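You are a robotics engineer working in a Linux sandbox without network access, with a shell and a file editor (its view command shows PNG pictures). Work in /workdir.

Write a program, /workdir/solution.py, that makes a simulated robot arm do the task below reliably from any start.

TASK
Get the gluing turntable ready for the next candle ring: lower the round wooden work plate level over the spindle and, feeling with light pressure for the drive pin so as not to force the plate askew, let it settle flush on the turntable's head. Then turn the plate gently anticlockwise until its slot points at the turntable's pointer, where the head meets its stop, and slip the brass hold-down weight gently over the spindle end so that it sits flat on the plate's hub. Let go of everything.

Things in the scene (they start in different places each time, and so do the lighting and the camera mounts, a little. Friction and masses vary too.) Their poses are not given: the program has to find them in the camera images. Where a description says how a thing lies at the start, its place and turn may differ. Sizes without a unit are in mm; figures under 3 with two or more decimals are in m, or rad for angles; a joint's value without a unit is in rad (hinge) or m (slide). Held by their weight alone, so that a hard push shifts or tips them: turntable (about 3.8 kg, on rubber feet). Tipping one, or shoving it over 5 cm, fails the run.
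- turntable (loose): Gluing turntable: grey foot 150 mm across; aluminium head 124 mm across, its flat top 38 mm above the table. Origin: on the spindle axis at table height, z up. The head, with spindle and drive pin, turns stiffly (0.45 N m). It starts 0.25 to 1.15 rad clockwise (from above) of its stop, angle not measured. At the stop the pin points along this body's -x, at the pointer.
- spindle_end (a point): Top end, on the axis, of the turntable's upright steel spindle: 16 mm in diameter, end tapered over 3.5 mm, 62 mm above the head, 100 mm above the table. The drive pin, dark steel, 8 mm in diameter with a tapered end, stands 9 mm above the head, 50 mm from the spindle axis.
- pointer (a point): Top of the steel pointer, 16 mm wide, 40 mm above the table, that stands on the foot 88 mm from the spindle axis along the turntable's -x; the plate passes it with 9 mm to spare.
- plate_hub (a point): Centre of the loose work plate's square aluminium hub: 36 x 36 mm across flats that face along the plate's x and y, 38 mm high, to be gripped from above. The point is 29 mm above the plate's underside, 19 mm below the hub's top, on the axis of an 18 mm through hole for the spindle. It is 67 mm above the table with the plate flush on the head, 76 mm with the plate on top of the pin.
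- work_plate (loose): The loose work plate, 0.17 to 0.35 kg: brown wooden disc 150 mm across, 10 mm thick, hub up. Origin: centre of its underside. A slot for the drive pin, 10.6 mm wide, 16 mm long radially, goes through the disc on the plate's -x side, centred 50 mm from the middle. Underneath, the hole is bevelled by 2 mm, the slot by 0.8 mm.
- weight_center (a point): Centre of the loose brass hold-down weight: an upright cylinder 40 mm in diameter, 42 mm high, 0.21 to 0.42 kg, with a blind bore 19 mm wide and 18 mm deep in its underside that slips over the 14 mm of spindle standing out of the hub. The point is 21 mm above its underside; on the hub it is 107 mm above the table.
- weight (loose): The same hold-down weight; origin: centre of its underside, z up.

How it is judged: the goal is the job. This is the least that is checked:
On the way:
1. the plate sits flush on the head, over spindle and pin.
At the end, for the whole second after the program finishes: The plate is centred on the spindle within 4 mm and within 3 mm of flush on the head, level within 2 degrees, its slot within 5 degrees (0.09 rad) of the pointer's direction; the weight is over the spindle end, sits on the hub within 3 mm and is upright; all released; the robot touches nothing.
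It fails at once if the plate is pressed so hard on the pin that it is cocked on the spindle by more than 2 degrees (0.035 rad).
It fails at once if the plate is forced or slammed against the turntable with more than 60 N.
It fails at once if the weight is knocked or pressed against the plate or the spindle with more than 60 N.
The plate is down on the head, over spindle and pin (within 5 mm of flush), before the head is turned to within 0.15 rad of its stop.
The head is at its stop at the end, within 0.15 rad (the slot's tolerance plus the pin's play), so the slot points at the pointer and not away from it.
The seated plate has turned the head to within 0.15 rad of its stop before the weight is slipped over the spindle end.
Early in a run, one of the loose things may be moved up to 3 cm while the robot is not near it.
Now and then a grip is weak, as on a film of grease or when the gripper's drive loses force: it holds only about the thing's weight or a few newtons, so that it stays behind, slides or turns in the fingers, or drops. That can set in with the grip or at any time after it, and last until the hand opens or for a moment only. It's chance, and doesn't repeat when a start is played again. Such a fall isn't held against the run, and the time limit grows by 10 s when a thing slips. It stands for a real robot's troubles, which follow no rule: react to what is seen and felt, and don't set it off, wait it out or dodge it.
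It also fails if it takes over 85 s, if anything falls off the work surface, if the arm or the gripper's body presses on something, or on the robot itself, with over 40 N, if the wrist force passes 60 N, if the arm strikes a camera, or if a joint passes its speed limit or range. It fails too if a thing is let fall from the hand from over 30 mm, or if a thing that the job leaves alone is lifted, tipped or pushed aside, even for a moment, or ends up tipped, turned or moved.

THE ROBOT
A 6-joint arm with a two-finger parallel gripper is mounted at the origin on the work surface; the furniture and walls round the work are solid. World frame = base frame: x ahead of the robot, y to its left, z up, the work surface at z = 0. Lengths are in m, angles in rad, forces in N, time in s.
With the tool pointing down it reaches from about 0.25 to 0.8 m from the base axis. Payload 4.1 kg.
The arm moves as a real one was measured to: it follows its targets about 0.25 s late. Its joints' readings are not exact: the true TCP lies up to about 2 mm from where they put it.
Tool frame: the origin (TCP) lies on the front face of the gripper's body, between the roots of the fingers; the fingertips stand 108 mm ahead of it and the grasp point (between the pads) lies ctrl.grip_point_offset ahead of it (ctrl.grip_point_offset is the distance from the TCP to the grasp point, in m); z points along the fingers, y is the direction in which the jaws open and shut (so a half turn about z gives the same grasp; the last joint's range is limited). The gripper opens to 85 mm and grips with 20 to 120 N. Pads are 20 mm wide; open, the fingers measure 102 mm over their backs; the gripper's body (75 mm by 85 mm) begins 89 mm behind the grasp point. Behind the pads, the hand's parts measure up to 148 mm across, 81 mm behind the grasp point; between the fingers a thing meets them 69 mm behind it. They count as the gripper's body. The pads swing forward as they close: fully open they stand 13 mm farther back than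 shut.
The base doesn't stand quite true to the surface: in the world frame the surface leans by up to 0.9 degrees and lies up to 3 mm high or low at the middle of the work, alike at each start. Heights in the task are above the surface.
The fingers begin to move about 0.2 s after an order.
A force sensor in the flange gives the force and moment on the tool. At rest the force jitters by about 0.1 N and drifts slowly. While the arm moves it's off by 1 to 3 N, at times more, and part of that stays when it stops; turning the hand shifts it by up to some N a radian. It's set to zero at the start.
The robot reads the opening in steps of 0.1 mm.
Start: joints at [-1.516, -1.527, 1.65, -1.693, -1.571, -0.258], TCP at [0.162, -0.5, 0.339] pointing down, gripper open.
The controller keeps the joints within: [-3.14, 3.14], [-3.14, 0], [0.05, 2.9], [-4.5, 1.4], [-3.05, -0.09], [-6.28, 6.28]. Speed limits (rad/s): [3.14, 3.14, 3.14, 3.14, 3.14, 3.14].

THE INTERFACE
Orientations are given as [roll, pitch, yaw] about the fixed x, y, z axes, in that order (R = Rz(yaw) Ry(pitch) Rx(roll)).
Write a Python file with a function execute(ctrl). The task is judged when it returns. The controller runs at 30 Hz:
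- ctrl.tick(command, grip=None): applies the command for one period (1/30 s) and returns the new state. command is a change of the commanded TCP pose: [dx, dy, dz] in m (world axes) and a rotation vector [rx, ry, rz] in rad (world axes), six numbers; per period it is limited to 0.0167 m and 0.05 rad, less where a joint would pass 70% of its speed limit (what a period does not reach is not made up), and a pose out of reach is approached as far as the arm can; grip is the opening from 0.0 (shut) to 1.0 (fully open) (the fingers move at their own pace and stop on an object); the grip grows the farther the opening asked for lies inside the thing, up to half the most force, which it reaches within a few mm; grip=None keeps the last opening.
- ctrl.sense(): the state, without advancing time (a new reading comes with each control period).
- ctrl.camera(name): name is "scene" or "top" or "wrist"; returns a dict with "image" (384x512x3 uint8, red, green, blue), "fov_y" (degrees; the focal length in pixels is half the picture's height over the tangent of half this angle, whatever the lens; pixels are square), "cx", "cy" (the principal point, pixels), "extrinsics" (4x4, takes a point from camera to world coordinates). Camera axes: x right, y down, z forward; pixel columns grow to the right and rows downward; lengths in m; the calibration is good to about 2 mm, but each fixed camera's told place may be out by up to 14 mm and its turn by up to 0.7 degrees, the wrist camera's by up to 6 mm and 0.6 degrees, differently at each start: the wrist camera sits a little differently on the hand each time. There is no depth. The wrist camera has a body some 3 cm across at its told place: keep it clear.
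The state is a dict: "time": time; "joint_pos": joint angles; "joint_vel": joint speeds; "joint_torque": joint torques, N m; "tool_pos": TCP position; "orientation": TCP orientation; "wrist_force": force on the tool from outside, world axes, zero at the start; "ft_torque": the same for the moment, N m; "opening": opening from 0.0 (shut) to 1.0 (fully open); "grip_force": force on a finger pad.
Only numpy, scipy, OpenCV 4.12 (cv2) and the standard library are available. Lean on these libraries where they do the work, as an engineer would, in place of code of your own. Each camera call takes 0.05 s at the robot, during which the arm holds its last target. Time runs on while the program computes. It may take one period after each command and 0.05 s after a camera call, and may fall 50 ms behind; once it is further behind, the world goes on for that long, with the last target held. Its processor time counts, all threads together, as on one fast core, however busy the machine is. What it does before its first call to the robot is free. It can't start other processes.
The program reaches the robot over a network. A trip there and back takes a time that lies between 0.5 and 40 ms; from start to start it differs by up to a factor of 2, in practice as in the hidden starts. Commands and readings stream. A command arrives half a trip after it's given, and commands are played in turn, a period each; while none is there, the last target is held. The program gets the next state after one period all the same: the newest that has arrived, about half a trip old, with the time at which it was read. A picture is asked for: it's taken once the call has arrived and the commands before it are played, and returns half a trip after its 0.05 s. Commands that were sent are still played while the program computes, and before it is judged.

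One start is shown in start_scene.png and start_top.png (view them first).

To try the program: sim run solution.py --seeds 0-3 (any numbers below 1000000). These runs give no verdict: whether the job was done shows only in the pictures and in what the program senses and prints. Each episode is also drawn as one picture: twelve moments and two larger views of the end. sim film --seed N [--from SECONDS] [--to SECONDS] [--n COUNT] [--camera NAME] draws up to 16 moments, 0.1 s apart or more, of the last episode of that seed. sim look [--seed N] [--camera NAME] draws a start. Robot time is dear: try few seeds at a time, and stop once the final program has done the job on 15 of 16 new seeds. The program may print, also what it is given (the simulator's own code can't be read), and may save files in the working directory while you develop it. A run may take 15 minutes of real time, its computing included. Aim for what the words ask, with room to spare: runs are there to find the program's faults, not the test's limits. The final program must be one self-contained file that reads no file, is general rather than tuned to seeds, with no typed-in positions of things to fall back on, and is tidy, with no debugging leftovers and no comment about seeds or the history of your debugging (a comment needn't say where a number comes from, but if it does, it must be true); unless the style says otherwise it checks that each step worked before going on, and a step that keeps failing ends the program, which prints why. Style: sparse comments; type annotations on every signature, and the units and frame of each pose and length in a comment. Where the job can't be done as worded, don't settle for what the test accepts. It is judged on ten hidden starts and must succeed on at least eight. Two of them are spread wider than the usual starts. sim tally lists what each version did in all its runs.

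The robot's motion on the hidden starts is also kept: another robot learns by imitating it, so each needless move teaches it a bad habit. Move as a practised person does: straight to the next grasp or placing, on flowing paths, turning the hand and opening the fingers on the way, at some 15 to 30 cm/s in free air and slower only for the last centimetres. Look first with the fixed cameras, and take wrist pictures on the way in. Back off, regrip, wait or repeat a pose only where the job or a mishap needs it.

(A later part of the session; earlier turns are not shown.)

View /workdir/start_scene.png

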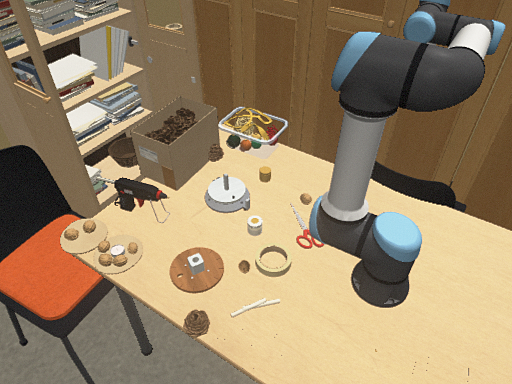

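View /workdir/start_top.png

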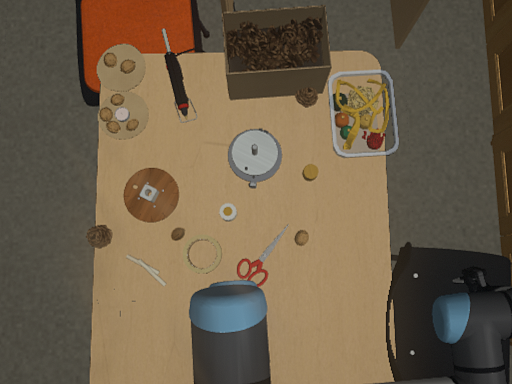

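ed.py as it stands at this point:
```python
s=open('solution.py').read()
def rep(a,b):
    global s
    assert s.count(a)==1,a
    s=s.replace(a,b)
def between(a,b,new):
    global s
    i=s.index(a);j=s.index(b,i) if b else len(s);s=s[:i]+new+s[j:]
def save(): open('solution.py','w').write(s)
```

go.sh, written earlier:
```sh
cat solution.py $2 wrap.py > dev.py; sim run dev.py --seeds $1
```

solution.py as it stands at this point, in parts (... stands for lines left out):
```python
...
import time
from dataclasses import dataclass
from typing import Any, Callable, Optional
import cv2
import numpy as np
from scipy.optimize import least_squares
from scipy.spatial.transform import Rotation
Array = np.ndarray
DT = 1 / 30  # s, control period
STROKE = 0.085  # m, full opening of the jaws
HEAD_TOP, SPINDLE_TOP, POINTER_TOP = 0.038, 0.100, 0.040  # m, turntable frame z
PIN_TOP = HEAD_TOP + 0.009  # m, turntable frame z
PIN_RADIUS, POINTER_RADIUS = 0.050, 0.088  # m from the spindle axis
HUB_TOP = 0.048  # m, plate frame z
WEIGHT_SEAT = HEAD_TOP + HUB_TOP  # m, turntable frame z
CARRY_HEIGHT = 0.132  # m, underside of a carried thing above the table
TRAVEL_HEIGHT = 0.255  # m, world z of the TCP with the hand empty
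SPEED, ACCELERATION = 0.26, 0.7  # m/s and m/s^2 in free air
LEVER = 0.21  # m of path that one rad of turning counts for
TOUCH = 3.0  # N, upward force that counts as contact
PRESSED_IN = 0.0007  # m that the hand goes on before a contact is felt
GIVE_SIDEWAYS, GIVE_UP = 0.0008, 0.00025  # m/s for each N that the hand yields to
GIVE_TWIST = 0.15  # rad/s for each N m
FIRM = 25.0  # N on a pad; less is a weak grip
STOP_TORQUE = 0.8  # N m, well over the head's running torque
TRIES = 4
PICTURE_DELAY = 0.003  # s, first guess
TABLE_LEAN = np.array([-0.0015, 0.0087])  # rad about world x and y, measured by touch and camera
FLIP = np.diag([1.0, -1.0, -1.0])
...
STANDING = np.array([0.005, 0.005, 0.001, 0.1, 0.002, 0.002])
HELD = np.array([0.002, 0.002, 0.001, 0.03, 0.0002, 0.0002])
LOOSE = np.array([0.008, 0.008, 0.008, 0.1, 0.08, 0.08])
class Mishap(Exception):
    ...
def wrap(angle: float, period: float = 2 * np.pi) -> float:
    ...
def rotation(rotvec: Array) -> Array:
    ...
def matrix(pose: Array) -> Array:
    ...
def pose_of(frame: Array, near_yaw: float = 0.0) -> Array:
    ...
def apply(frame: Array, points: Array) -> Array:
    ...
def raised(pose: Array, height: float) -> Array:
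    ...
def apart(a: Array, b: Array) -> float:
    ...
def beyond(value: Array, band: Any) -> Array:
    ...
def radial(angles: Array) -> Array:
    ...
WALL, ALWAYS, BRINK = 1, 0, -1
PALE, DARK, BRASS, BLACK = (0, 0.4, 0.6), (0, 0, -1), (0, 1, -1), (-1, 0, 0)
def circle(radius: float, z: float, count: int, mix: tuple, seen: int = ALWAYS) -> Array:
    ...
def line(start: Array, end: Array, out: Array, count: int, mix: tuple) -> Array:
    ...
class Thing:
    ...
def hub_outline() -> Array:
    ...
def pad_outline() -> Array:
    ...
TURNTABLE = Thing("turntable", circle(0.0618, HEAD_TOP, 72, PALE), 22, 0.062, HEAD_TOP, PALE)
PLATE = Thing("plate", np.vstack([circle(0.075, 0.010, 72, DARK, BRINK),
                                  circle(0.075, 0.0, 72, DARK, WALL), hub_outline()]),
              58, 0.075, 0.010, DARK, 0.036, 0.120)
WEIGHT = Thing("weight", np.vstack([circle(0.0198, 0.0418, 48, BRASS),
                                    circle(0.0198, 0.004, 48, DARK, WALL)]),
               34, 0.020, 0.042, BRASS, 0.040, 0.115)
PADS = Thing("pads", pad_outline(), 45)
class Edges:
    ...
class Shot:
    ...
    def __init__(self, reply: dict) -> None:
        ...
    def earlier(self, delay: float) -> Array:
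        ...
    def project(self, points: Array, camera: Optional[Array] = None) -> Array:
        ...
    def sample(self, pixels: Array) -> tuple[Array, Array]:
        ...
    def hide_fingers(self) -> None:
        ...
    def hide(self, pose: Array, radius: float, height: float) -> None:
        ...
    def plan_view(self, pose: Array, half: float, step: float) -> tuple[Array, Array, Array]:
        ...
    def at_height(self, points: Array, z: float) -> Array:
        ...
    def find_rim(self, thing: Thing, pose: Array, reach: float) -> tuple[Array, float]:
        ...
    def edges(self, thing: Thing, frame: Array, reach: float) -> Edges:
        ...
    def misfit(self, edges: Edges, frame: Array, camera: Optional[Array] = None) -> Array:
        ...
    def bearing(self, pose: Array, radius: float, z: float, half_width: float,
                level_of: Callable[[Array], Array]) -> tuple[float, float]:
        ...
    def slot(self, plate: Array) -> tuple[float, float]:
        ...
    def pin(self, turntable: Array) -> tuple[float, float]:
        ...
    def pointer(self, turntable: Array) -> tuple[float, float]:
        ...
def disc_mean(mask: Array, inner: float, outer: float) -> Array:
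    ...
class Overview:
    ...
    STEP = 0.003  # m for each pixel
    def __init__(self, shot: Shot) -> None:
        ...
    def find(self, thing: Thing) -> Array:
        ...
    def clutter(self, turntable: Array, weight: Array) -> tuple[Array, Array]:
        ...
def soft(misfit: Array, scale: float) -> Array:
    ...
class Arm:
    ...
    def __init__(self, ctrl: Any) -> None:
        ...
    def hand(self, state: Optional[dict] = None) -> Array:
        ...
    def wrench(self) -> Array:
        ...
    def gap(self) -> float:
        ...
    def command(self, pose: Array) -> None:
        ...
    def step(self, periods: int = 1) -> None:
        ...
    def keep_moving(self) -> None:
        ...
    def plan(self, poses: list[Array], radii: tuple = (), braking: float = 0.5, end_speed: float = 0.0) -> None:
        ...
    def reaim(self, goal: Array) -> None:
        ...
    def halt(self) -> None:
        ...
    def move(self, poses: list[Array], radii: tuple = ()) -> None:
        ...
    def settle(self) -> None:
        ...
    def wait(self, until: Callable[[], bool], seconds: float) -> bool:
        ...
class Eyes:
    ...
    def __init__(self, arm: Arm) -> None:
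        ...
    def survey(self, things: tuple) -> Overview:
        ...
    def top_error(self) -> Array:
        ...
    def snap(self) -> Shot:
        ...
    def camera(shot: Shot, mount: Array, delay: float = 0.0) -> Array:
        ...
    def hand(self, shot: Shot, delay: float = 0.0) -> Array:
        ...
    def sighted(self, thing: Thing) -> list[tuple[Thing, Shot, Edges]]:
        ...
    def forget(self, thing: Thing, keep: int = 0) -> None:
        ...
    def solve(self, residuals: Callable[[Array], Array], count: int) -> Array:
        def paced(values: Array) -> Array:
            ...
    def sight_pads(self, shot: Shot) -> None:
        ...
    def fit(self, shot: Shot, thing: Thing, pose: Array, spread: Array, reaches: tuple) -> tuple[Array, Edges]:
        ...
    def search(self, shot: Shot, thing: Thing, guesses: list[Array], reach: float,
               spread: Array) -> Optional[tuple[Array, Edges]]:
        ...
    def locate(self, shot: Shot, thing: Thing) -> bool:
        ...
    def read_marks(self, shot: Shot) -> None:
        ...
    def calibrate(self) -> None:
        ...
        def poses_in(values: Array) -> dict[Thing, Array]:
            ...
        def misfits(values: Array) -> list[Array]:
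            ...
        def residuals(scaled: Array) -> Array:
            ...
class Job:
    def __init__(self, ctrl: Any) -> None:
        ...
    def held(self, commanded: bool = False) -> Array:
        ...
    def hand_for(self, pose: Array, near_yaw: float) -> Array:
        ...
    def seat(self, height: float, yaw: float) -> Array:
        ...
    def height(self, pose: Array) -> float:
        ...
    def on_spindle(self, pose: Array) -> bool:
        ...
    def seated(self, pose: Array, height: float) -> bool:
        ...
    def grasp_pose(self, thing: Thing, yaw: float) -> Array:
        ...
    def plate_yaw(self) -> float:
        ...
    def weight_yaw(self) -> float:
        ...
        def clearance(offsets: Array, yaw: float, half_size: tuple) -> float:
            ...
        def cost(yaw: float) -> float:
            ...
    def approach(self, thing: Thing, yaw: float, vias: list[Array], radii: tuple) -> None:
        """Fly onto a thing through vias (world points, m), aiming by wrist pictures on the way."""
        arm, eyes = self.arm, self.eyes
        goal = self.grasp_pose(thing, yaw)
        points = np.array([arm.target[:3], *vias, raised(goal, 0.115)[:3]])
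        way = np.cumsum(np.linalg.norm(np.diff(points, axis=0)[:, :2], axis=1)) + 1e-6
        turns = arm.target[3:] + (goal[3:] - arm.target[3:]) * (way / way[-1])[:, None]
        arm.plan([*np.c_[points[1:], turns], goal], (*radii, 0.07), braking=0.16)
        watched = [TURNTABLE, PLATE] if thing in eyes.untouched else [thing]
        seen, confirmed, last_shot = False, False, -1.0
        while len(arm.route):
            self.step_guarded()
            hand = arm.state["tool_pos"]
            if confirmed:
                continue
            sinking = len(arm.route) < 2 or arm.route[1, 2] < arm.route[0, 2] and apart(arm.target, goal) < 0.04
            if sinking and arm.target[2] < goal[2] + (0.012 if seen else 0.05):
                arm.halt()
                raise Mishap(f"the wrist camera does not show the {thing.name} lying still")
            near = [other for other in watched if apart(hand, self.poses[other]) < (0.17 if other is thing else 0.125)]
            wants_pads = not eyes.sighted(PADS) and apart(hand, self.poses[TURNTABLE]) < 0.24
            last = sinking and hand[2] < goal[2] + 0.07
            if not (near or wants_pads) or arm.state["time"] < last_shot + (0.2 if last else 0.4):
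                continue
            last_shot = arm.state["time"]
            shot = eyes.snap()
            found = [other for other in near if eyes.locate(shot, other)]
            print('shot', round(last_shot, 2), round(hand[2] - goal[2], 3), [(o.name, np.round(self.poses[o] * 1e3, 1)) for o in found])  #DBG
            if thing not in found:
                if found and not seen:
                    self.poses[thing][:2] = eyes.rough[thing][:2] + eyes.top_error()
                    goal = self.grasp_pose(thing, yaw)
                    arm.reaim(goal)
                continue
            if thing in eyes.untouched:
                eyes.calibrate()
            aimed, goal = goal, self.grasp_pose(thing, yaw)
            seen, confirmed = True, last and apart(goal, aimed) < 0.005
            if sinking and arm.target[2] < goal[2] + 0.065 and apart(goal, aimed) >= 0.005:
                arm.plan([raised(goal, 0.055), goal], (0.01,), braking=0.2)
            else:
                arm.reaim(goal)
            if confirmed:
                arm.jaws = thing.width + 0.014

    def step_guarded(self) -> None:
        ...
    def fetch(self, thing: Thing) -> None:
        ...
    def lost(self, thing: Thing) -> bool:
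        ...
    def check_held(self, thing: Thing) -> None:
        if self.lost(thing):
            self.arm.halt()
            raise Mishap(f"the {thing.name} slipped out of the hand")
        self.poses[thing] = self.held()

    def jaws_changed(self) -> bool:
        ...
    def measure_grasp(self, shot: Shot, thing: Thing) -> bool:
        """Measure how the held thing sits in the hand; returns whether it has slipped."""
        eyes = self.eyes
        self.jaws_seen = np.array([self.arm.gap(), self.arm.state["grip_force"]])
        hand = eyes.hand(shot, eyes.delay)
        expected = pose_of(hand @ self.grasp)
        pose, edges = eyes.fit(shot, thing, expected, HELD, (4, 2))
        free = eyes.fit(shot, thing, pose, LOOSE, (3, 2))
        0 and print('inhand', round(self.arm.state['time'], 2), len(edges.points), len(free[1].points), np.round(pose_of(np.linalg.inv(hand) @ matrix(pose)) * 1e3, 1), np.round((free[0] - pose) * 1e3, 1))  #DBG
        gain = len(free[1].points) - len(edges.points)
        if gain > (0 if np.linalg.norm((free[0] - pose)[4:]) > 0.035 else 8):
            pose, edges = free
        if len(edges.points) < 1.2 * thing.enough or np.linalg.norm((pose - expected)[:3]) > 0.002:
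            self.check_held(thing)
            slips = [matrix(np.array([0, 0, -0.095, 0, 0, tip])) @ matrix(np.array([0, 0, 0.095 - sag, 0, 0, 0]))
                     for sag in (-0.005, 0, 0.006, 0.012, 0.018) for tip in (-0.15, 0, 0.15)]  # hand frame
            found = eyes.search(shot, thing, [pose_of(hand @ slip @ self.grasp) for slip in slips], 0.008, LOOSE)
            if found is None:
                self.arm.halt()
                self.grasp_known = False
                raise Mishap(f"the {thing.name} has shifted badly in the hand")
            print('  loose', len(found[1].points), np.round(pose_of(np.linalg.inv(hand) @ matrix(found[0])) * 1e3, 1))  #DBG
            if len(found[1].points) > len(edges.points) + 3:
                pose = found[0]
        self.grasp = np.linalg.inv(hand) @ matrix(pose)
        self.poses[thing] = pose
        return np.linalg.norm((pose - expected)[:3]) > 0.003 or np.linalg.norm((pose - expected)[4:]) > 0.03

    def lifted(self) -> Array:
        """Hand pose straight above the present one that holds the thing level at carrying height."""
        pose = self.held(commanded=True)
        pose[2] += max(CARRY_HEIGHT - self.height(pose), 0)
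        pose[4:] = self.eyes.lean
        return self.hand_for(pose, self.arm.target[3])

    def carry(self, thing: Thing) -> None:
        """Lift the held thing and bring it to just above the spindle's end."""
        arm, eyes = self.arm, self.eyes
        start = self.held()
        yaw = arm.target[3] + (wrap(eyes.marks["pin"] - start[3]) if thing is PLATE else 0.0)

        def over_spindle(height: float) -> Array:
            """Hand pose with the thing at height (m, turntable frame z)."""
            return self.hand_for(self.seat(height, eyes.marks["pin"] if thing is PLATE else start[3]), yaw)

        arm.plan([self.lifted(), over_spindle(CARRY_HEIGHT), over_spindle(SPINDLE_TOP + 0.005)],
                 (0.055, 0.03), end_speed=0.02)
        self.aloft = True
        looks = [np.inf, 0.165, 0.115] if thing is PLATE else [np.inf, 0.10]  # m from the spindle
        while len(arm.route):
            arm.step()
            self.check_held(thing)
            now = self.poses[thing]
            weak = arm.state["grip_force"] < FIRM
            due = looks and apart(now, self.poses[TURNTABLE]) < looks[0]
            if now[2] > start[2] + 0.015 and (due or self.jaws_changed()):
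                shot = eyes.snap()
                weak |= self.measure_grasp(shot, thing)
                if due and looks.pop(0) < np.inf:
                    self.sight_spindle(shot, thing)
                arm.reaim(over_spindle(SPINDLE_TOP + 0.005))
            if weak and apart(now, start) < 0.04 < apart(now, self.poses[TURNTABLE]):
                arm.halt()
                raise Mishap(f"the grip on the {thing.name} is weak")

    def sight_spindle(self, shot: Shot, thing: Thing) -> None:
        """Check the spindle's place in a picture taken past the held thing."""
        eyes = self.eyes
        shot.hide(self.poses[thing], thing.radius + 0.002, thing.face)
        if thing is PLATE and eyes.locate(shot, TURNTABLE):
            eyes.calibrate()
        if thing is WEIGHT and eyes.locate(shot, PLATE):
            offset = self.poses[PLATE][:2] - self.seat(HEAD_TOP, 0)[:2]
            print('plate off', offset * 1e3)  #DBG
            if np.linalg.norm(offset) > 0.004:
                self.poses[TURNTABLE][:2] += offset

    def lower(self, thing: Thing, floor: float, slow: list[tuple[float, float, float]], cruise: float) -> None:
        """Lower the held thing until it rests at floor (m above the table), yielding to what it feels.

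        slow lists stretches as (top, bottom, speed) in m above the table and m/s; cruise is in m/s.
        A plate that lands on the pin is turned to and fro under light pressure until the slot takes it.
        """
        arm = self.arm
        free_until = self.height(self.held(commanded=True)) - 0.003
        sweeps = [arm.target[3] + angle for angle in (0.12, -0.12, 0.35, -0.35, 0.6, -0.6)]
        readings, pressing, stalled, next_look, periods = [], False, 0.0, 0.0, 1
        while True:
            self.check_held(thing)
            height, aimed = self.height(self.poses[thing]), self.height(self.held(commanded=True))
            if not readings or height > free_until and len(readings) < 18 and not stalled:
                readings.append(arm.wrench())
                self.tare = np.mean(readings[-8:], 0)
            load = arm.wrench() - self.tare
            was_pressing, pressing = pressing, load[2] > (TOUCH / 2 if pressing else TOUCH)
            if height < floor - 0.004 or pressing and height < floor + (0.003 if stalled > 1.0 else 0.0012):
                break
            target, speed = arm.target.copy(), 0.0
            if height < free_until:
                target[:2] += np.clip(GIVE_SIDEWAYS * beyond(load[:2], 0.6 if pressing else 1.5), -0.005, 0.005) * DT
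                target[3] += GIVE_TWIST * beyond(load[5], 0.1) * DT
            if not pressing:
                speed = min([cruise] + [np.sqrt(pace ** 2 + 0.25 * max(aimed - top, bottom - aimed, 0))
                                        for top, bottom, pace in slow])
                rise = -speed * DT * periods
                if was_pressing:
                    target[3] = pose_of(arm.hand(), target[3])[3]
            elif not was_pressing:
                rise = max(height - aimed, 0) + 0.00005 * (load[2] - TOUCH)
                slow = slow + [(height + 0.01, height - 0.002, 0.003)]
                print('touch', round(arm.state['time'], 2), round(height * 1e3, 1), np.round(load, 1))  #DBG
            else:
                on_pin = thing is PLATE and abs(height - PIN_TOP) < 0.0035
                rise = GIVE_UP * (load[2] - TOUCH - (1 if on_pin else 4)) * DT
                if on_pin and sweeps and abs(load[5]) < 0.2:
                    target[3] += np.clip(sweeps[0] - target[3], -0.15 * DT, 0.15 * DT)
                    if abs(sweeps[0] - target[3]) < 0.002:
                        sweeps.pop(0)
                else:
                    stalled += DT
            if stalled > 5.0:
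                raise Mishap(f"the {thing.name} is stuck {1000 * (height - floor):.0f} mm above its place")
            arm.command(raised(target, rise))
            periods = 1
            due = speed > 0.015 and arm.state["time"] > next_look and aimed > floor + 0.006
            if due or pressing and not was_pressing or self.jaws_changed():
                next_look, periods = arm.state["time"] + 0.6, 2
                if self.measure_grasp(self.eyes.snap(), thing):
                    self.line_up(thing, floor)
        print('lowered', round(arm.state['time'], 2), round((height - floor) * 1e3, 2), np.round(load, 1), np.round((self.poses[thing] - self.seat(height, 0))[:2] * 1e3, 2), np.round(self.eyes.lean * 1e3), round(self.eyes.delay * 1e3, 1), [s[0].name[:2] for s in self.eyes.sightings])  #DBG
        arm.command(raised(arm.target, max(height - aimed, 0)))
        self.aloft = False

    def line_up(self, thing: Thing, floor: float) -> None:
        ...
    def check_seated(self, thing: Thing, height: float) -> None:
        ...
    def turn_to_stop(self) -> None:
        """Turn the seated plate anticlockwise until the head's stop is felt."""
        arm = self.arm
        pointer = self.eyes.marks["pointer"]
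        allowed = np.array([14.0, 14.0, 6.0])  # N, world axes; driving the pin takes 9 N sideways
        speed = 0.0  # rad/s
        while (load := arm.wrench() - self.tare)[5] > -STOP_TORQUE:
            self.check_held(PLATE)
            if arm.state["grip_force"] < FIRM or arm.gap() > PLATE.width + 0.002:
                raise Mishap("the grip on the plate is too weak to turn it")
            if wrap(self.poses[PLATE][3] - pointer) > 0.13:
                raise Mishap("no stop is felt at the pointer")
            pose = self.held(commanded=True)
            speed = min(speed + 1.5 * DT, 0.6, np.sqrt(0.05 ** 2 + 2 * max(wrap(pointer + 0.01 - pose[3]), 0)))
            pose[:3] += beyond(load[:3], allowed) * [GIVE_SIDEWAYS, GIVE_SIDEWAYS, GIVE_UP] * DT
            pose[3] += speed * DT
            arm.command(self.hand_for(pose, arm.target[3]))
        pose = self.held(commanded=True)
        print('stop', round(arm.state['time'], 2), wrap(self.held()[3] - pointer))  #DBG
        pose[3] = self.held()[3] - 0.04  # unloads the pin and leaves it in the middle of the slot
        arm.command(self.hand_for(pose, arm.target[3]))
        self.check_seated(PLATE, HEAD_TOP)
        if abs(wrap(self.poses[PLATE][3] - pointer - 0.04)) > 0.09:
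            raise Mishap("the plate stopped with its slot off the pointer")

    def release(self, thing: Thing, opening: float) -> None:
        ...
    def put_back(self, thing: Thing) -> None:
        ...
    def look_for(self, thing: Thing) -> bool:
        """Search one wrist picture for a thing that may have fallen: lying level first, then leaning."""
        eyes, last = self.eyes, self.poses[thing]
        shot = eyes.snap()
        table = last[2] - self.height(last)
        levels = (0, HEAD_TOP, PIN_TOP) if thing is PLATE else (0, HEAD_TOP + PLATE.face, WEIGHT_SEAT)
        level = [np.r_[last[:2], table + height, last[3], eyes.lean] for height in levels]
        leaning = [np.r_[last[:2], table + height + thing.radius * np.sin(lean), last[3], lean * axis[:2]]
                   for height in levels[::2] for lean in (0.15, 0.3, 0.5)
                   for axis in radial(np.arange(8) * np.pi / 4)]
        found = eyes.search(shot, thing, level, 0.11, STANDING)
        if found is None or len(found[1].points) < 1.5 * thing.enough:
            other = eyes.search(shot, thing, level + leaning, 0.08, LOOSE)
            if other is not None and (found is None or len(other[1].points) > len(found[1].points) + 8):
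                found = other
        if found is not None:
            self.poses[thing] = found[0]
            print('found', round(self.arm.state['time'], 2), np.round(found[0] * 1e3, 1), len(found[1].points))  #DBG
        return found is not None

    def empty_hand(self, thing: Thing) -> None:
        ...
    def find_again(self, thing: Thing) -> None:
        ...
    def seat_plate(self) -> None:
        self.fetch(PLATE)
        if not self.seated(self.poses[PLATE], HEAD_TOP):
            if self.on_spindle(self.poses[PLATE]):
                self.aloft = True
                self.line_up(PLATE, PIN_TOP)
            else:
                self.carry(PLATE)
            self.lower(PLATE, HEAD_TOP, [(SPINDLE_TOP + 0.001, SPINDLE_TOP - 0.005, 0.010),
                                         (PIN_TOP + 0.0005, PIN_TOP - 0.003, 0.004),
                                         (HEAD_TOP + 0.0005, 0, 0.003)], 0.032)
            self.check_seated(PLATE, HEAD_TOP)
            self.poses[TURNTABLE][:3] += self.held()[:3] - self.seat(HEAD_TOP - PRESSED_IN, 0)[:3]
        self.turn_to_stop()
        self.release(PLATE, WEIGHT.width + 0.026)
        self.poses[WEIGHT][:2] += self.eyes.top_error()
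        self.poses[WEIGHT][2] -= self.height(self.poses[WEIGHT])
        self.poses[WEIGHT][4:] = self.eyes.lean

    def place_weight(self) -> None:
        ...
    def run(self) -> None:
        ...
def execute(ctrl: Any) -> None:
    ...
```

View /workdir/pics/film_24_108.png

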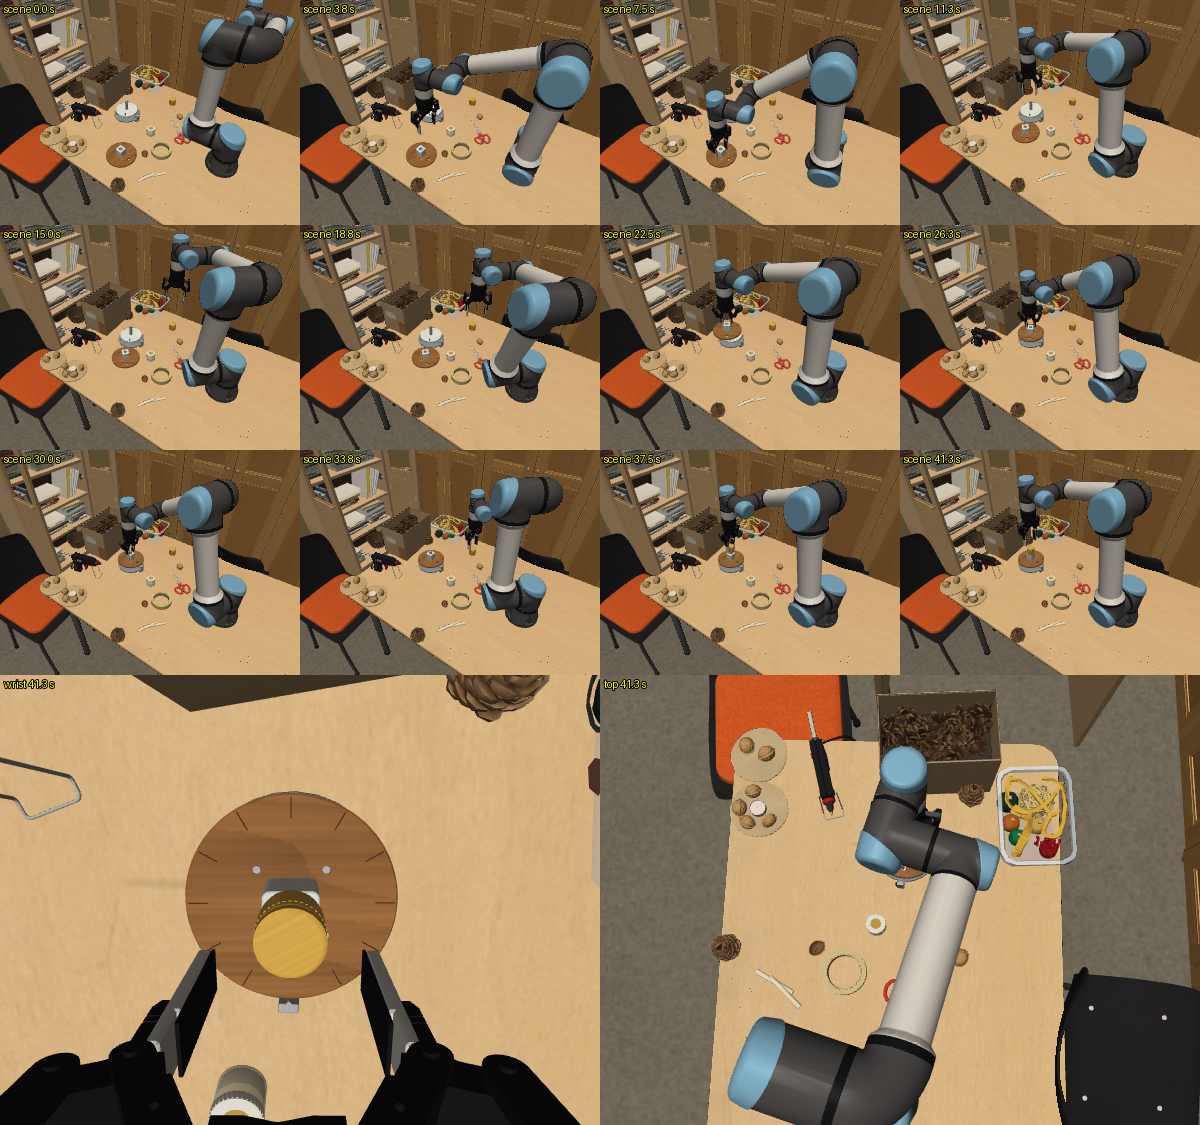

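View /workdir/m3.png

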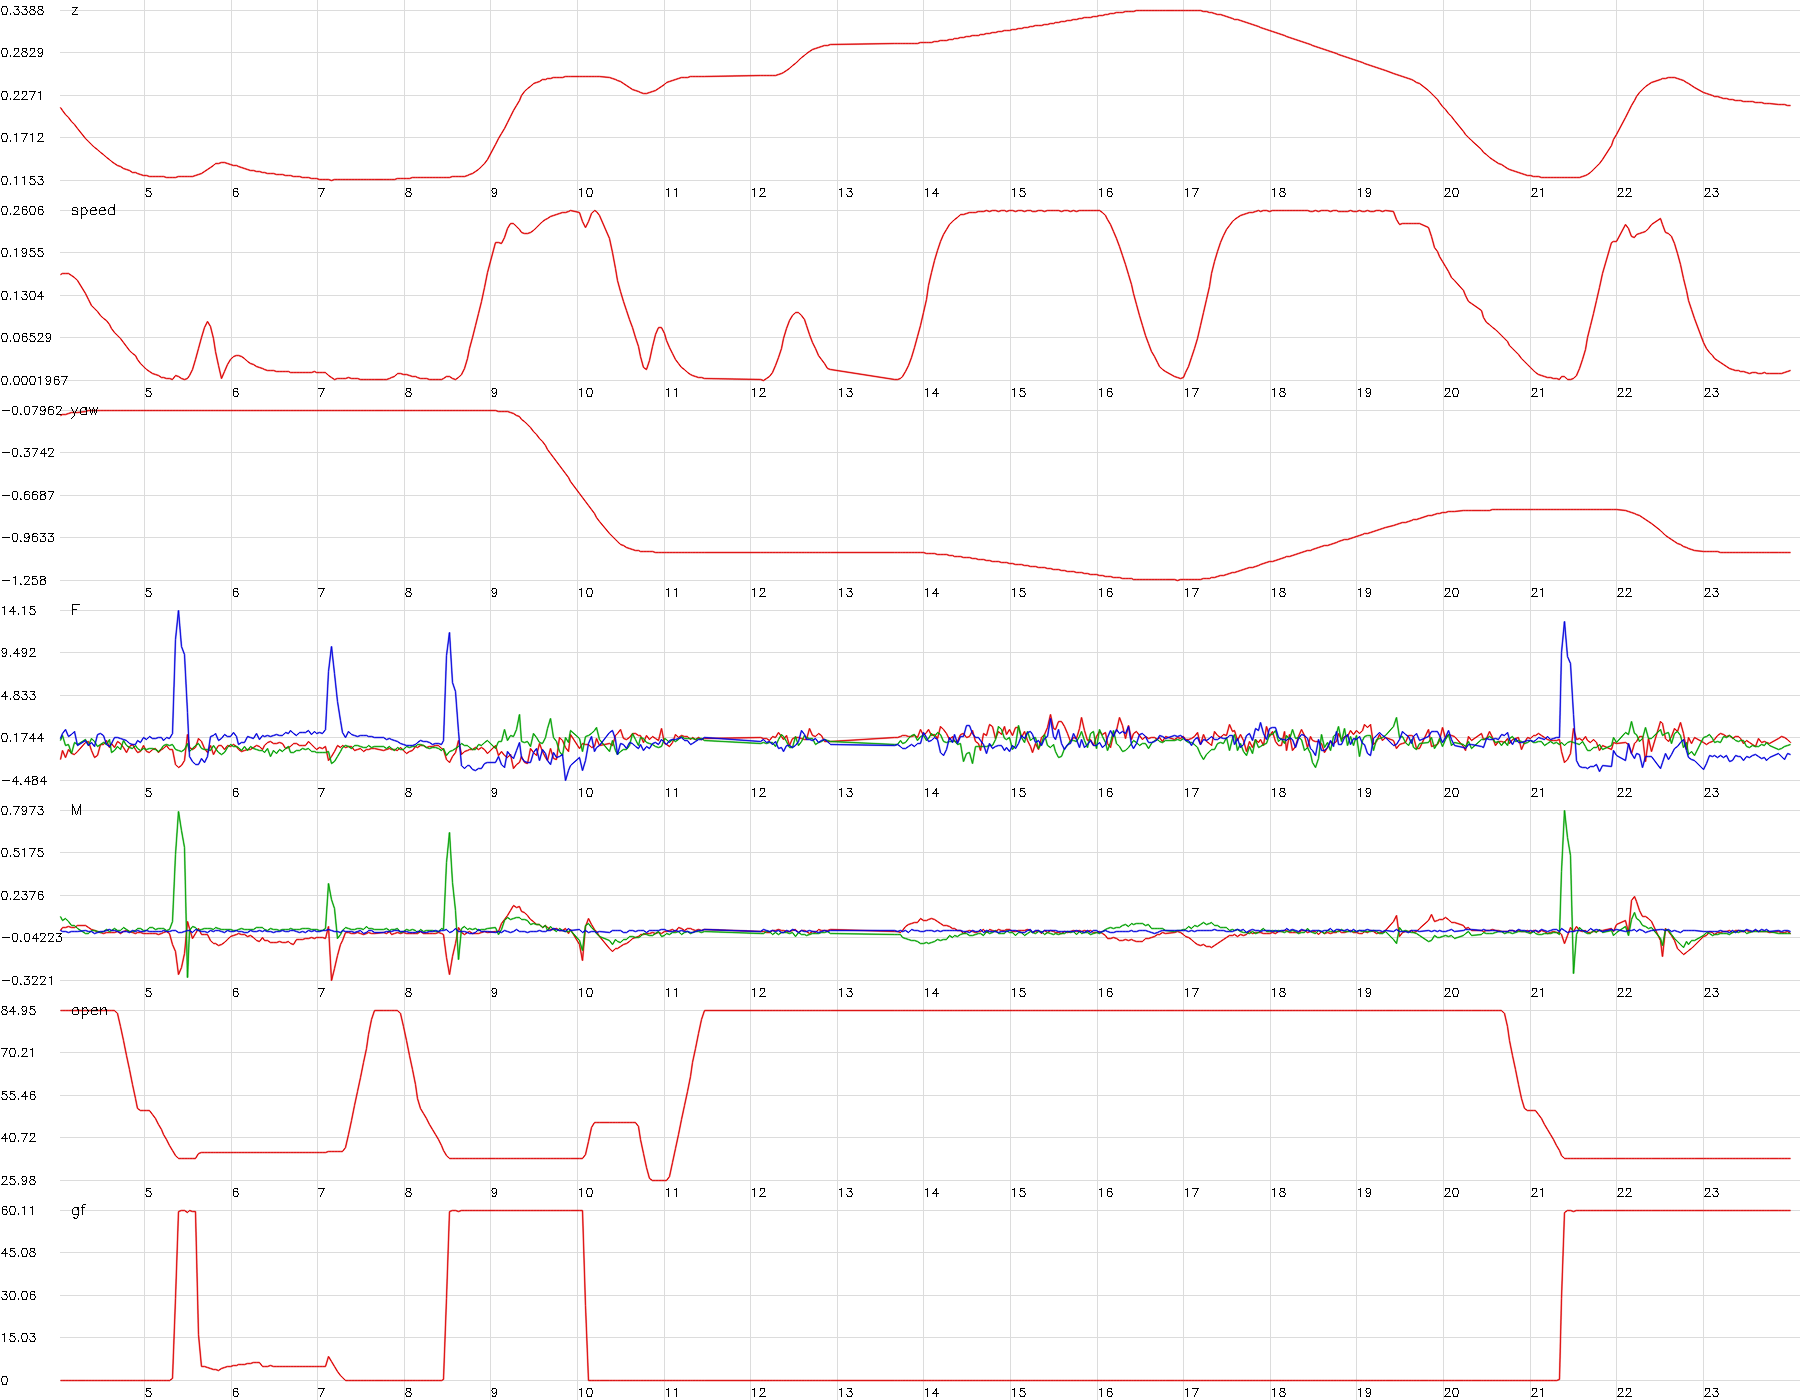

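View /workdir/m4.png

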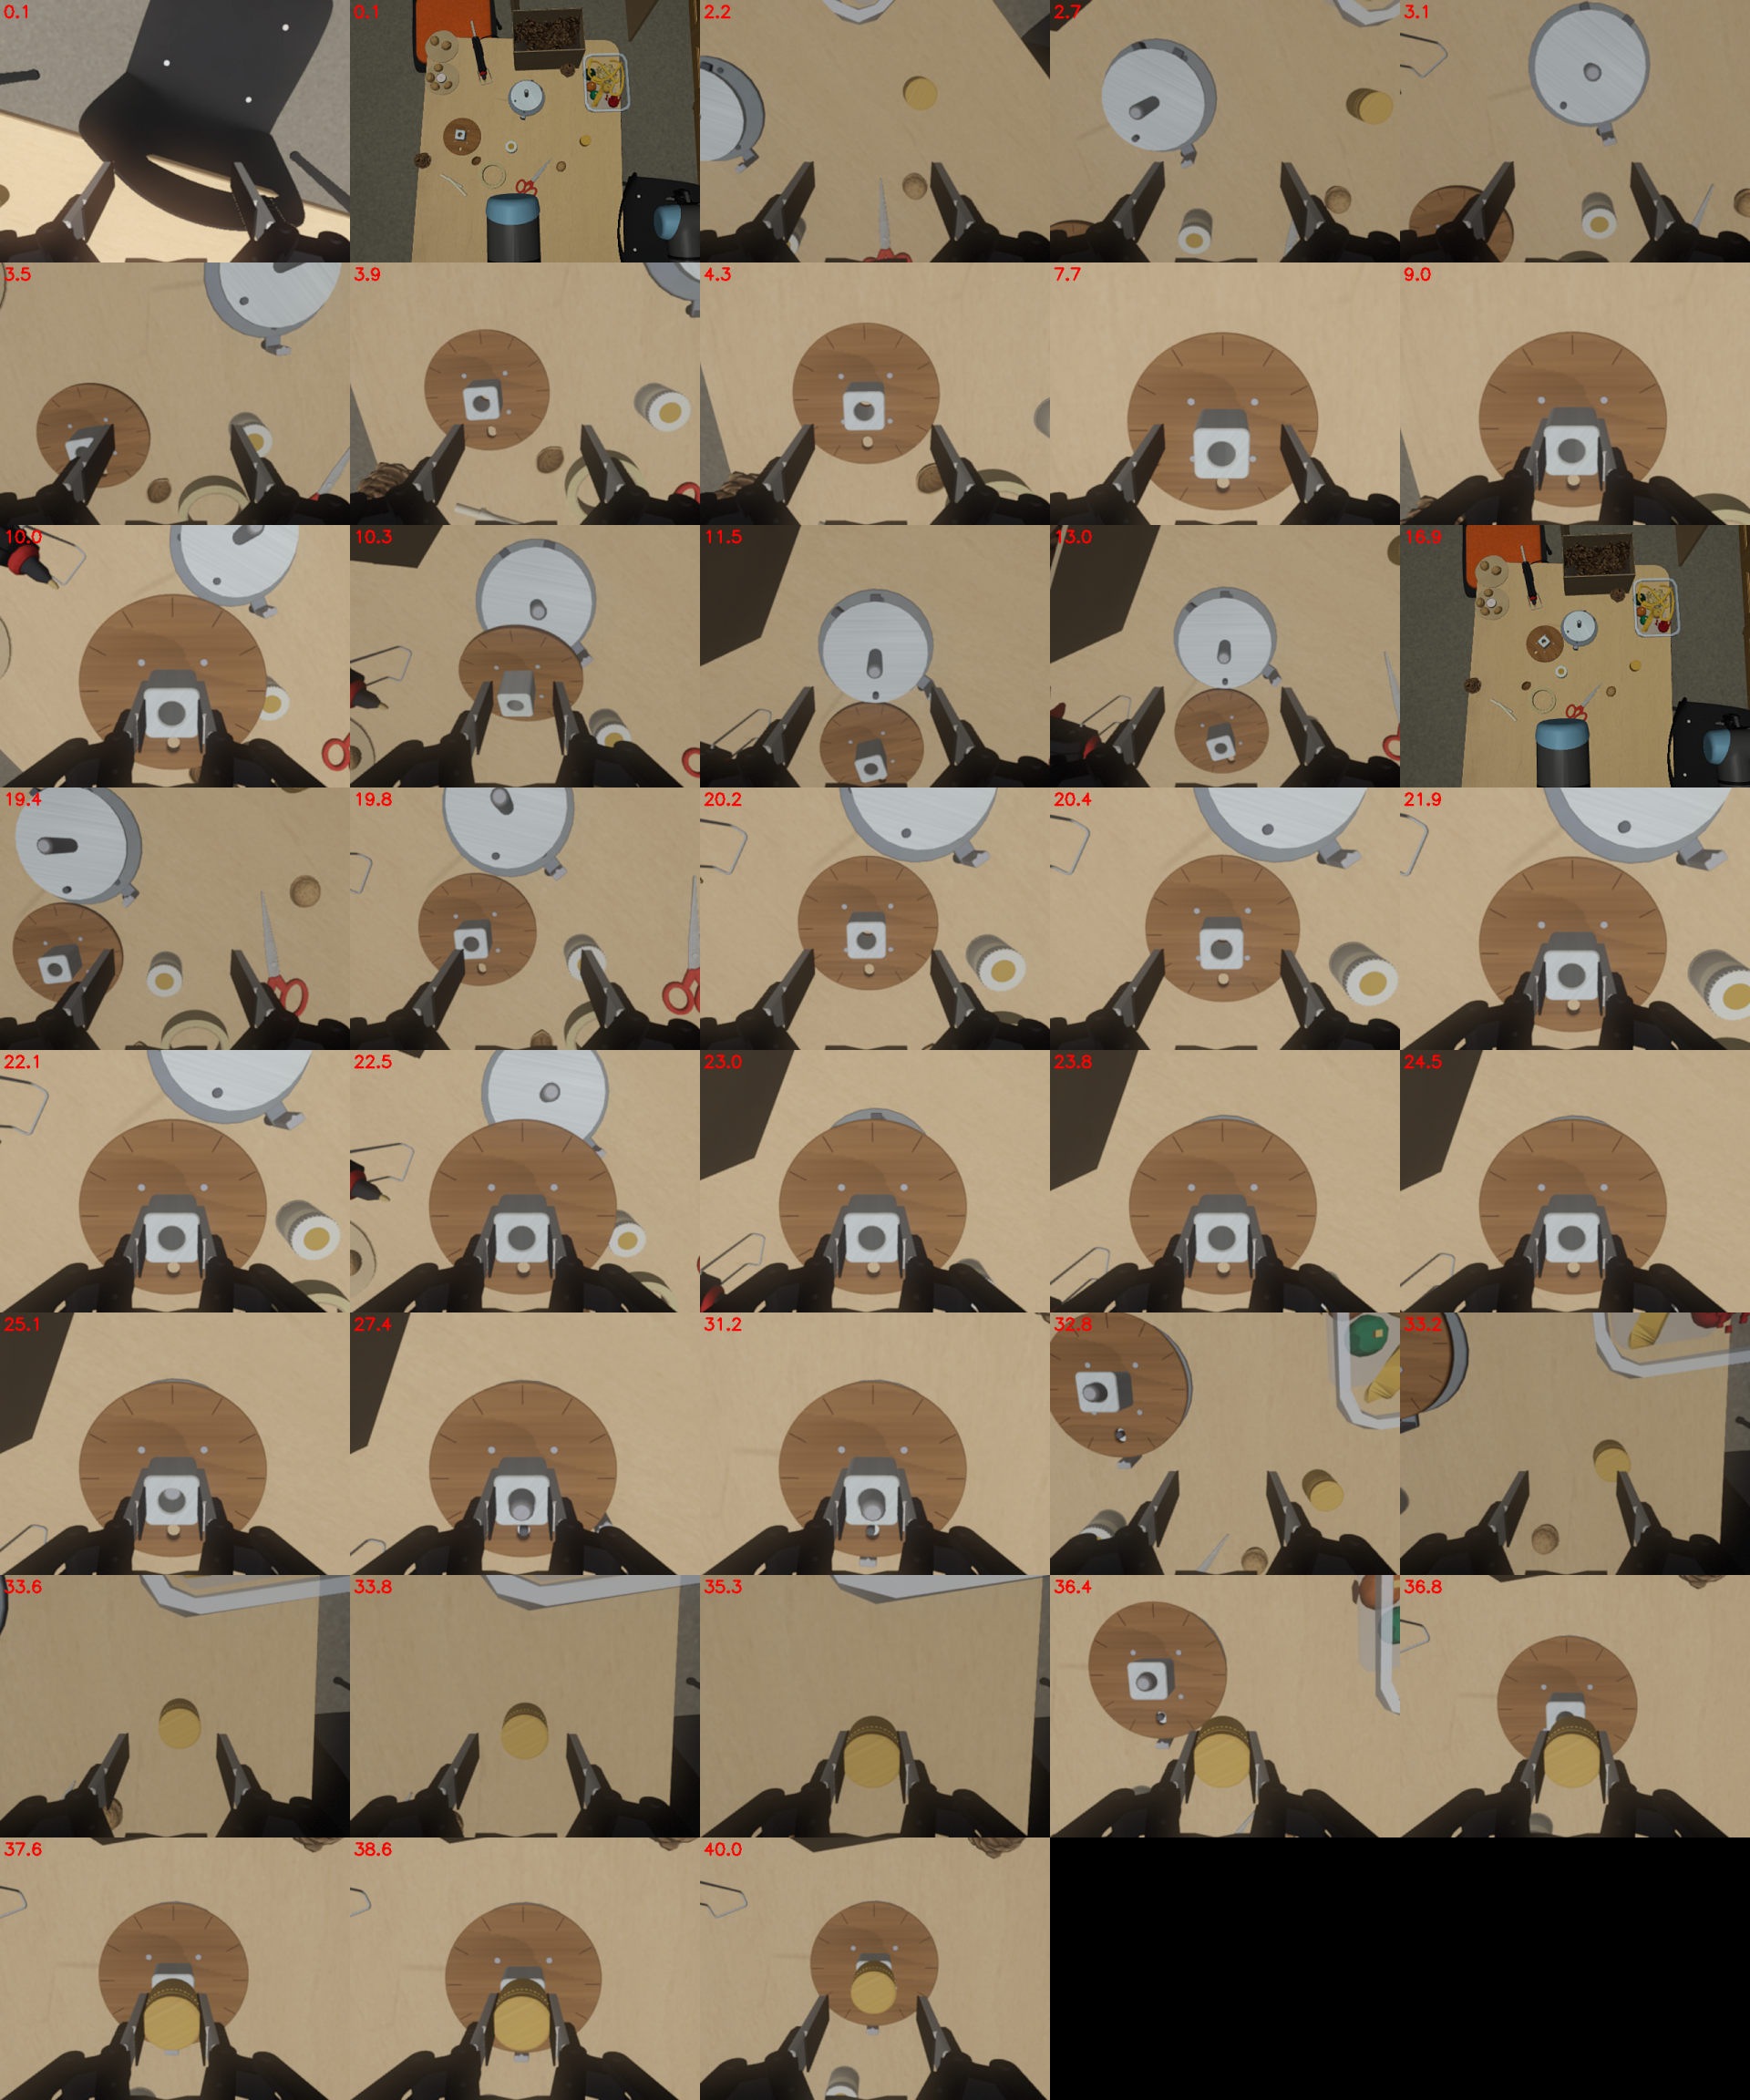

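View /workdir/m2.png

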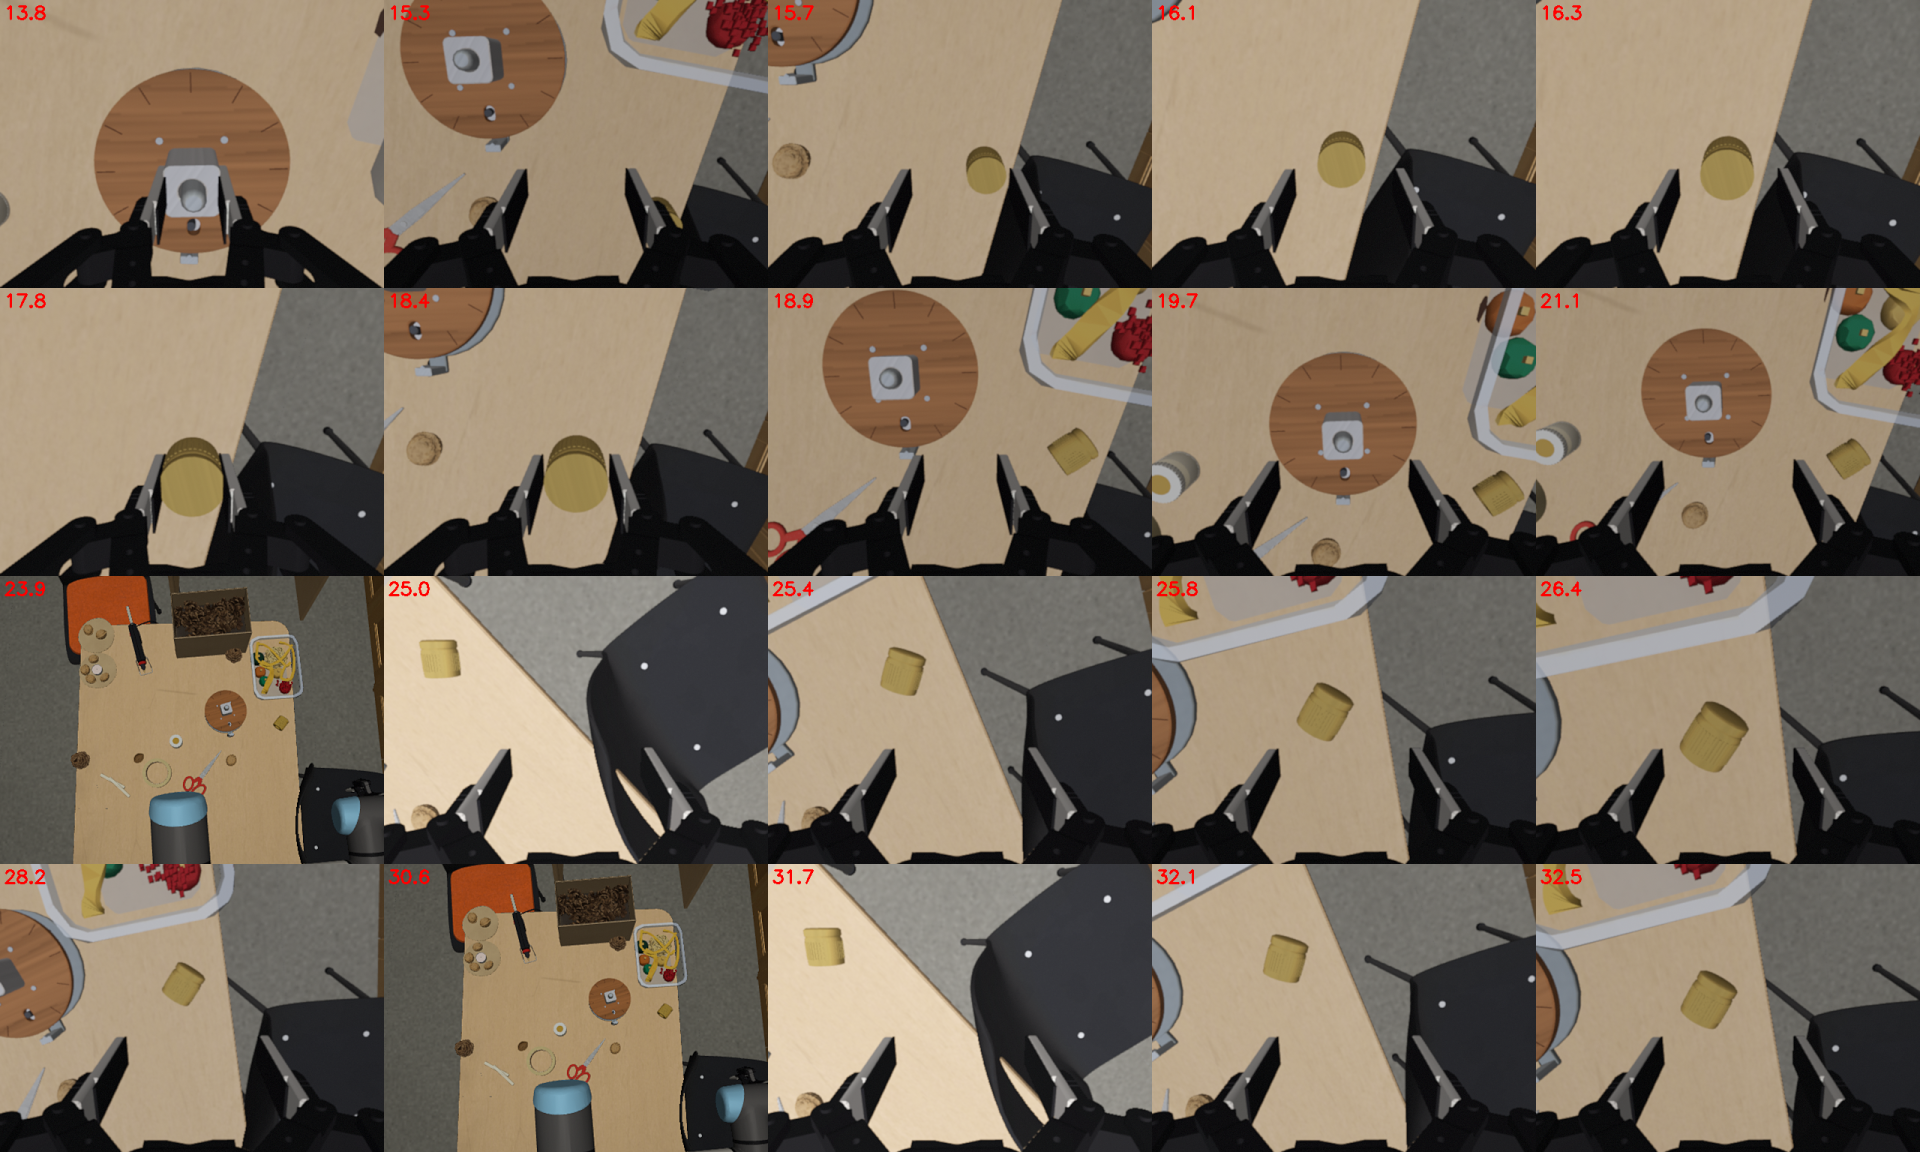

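```bash
cd /workdir; python3 - <<'E'
from ed import *
rep('''            self.check_held(thing)
            slips =''','''            self.arm.halt()
            self.check_held(thing)
            slips =''')
rep('''                self.arm.halt()
                self.grasp_known = False''','''                self.grasp_known = False''')
rep('"""Measure how the held thing sits in the hand; returns whether it has slipped."""','"""Measure how the held thing sits in the hand; returns whether it has slipped, and halts if in doubt."""')
between("        arm.plan([self.lifted(), over_spindle","    def sight_spindle",'''        def set_off() -> None:
            arm.plan([self.lifted(), over_spindle(CARRY_HEIGHT), over_spindle(SPINDLE_TOP + 0.005)],
                     (0.055, 0.03), end_speed=0.02)

        set_off()
        self.aloft = True
        looks = [np.inf, 0.165, 0.115] if thing is PLATE else [np.inf, 0.10]  # m from the spindle
        while len(arm.route):
            arm.step()
            self.check_held(thing)
            now, slipped = self.poses[thing], False
            gone, to_go = apart(now, start), apart(now, self.poses[TURNTABLE])
            due = bool(looks) and to_go < looks[0]
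            if now[2] > start[2] + 0.015 and (due or self.jaws_changed()):
                shot = eyes.snap()
                slipped = self.measure_grasp(shot, thing)
                if due and looks.pop(0) < np.inf:
                    self.sight_spindle(shot, thing)
                if len(arm.route) or apart(arm.target, self.poses[TURNTABLE]) < 0.01:
                    arm.reaim(over_spindle(SPINDLE_TOP + 0.005))
                else:
                    set_off()
            if gone < to_go and (arm.state["grip_force"] < FIRM or slipped and gone < 0.04):
                raise Mishap(f"the grip on the {thing.name} is weak")

''')
rep("if not readings or height > free_until and len(readings) < 18 and not stalled:","if height > free_until and not touched or not readings:")
rep("readings, pressing, stalled, next_look, periods = [], False, 0.0, 0.0, 1","readings, pressing, touched = [], False, False\n        stalled, next_look, periods = 0.0, 0.0, 1")
rep("                slow = slow + [(height + 0.01, height - 0.002, 0.003)]","                touched, slow = True, slow + [(height + 0.01, height - 0.002, 0.003)]")
rep("self.line_up(PLATE, PIN_TOP)","self.line_up(PLATE, PIN_TOP + 0.003)")
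rep("pointer) > 0.13:","pointer) > 0.18:")
rep("pointer - 0.04)) > 0.09:","pointer - 0.05)) > 0.11:")
rep("np.sqrt(0.05 ** 2 + 2 *","np.sqrt(0.06 ** 2 + 2 *")
rep('''            pose = self.held(commanded=True)
            speed = min(speed''','''            self.eyes.marks["pin"] = self.poses[PLATE][3] - 0.025
            pose = self.held(commanded=True)
            speed = min(speed''')
rep("level, 0.11, STANDING)","level, 0.17, STANDING)")
rep("level + leaning, 0.08, LOOSE)","level + leaning, 0.12, LOOSE)")
rep("does not show the {thing.name} lying still","does not show the {thing.name} upright and at rest")
save()
E
cat f2.py - > f4.py <<'E'
PLAN=[(PLATE,lambda j,p:j.aloft and apart(p,j.poses[TURNTABLE])<.125,.45,.046),
 (WEIGHT,lambda j,p:j.aloft and apart(p,j.homes[WEIGHT])>.02,.24,.044)]
E
sh go.sh 109-110 f4.py | grep -v shot
```

```text
seed 109: ran (46.81 s, 0.8 s of it while the program computed)
  peaks (forces smoothed over 0.04 s; joint_speed as a share of its limit): {'wrist_N': 17.38, 'joint_speed': 0.48}
  printed:
    runs/021_0.pkl
    {'turntable': array([567., -44.,   0.,   0.]), 'plate': array([ 504.,  138.,    0., 1117.]), 'weight': array([ 440., -344.,    0.,    0.])} {'pin': 2.3965111581335634, 'pointer': 3.0020126519842947}
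    INJECT 6.35 [ 540.   93.  129. 1590.   -3.   11.]
    6.7 s, try 1: the grip on the plate is weak
    found 7.82 [ 542.8   97.3   16.5 1972.3 -241.6 -124.5] 116
    lowered 16.47 -0.85 [-1.1 -0.5  3.6  0.1  0.2  0. ] [-0.07 -0.03] [-2. 11.] 0.7 ['pa', 'tu', 'tu', 'tu', 'pl', 'pl', 'pl', 'tu', 'tu', 'tu', 'tu']
    stop 19.4 0.0802209781717389
    INJECT 24.1667 [ 452. -303.  111.   -0.   -2.   11.]
      loose 56 [  -0.1    0.1 -120.9  112.3    6.     2.2]
    24.6 s, try 1: the grip on the weight is weak
    found 25.43 [ 618.9 -187.    -1.9  120.5   -2.3   11.4] 60
    28.7 s, try 2: the grip on the weight is weak
    found 29.76 [ 617.9 -187.2   -1.8  -15.    -3.2   10.3] 68
    32.1 s, try 3: the weight slipped out of the hand
    found 32.66 [ 616.2 -186.4   -3.   -14.5   -2.9   10.5] 68
    plate off [-0.35244602  1.23848862]
    touch 36.56 100.2 [-0.9  0.4  7.8  0.   0.5  0. ]
    41.7 s, try 4: the weight is stuck 14 mm above its place
    Stopped: the weight is stuck 14 mm above its place
seed 110: ran (56.65 s, 2.42 s of it while the program computed)
  peaks (forces smoothed over 0.04 s; joint_speed as a share of its limit): {'wrist_N': 22.39, 'joint_speed': 0.48}
  printed:
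    runs/020_1.pkl
    {'turntable': array([547., -40.,   0.,   0.]), 'plate': array([ 444.,  154.,    0., 2862.]), 'weight': array([ 489., -158.,    0.,    0.])} {'pin': 2.2047686656680305, 'pointer': 3.1254819622289514}
    INJECT 6.3417 [ 525.   56.  130. 2529.   -5.   11.]
      loose 108 [    0.3     0.1  -146.2 -3138.     10.4     1.2]
    7.1 s, try 1: the plate has shifted badly in the hand
    found 7.88 [ 572.3  100.9   -3.1 2136.9   -5.1   10.4] 69
      loose 87 [   -0.1     0.1  -123.6 -3138.1    -4.3     5.1]
    11.9 s, try 2: the grip on the plate is weak
    found 14.98 [ 470.4  158.    -1.5 2148.3   -5.1   10.4] 99
    lowered 21.82 0.57 [-1.1 -0.   4.4  0.1  0.1  0. ] [-0.19  0.08] [-4. 12.] 3.0 ['pa', 'pl', 'pl', 'pl', 'tu', 'tu', 'tu', 'tu']
    stop 26.03 0.12403991295180816
    INJECT 30.4833 [ 529. -127.  118.    0.   -4.   12.]
    plate off [-0.80497871  0.13950895]
    30.8 s, try 1: the weight has shifted badly in the hand
    40.8 s, try 2: the weight has shifted badly in the hand
    found 46.72 [ 514.8 -158.    -0.9   38.9   -2.9   12.7] 67
    plate off [ 3.77268403 10.7569317 ]
      loose 38 [    0.3    -0.1  -115.2 -1181.4     0.2     0.4]
    lowered 53.9 -1.54 [-0.3  1.1  3.9  0.   0.3  0. ] [-0.09 -0.06] [-4. 12.] 3.0 ['pa', 'pl', 'pl', 'pl', 'tu', 'tu', 'tu', 'tu']
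    final 55.27 [ -0.4   0.1  -1.2 119.7  -0.1   0.5]
    Done: the plate is seated and at its stop, and the weight is on the hub
seed 109 drawn, picture: /workdir/pics/film_26_109.png
seed 110 drawn, picture: /workdir/pics/film_26_110.png
2 run
```

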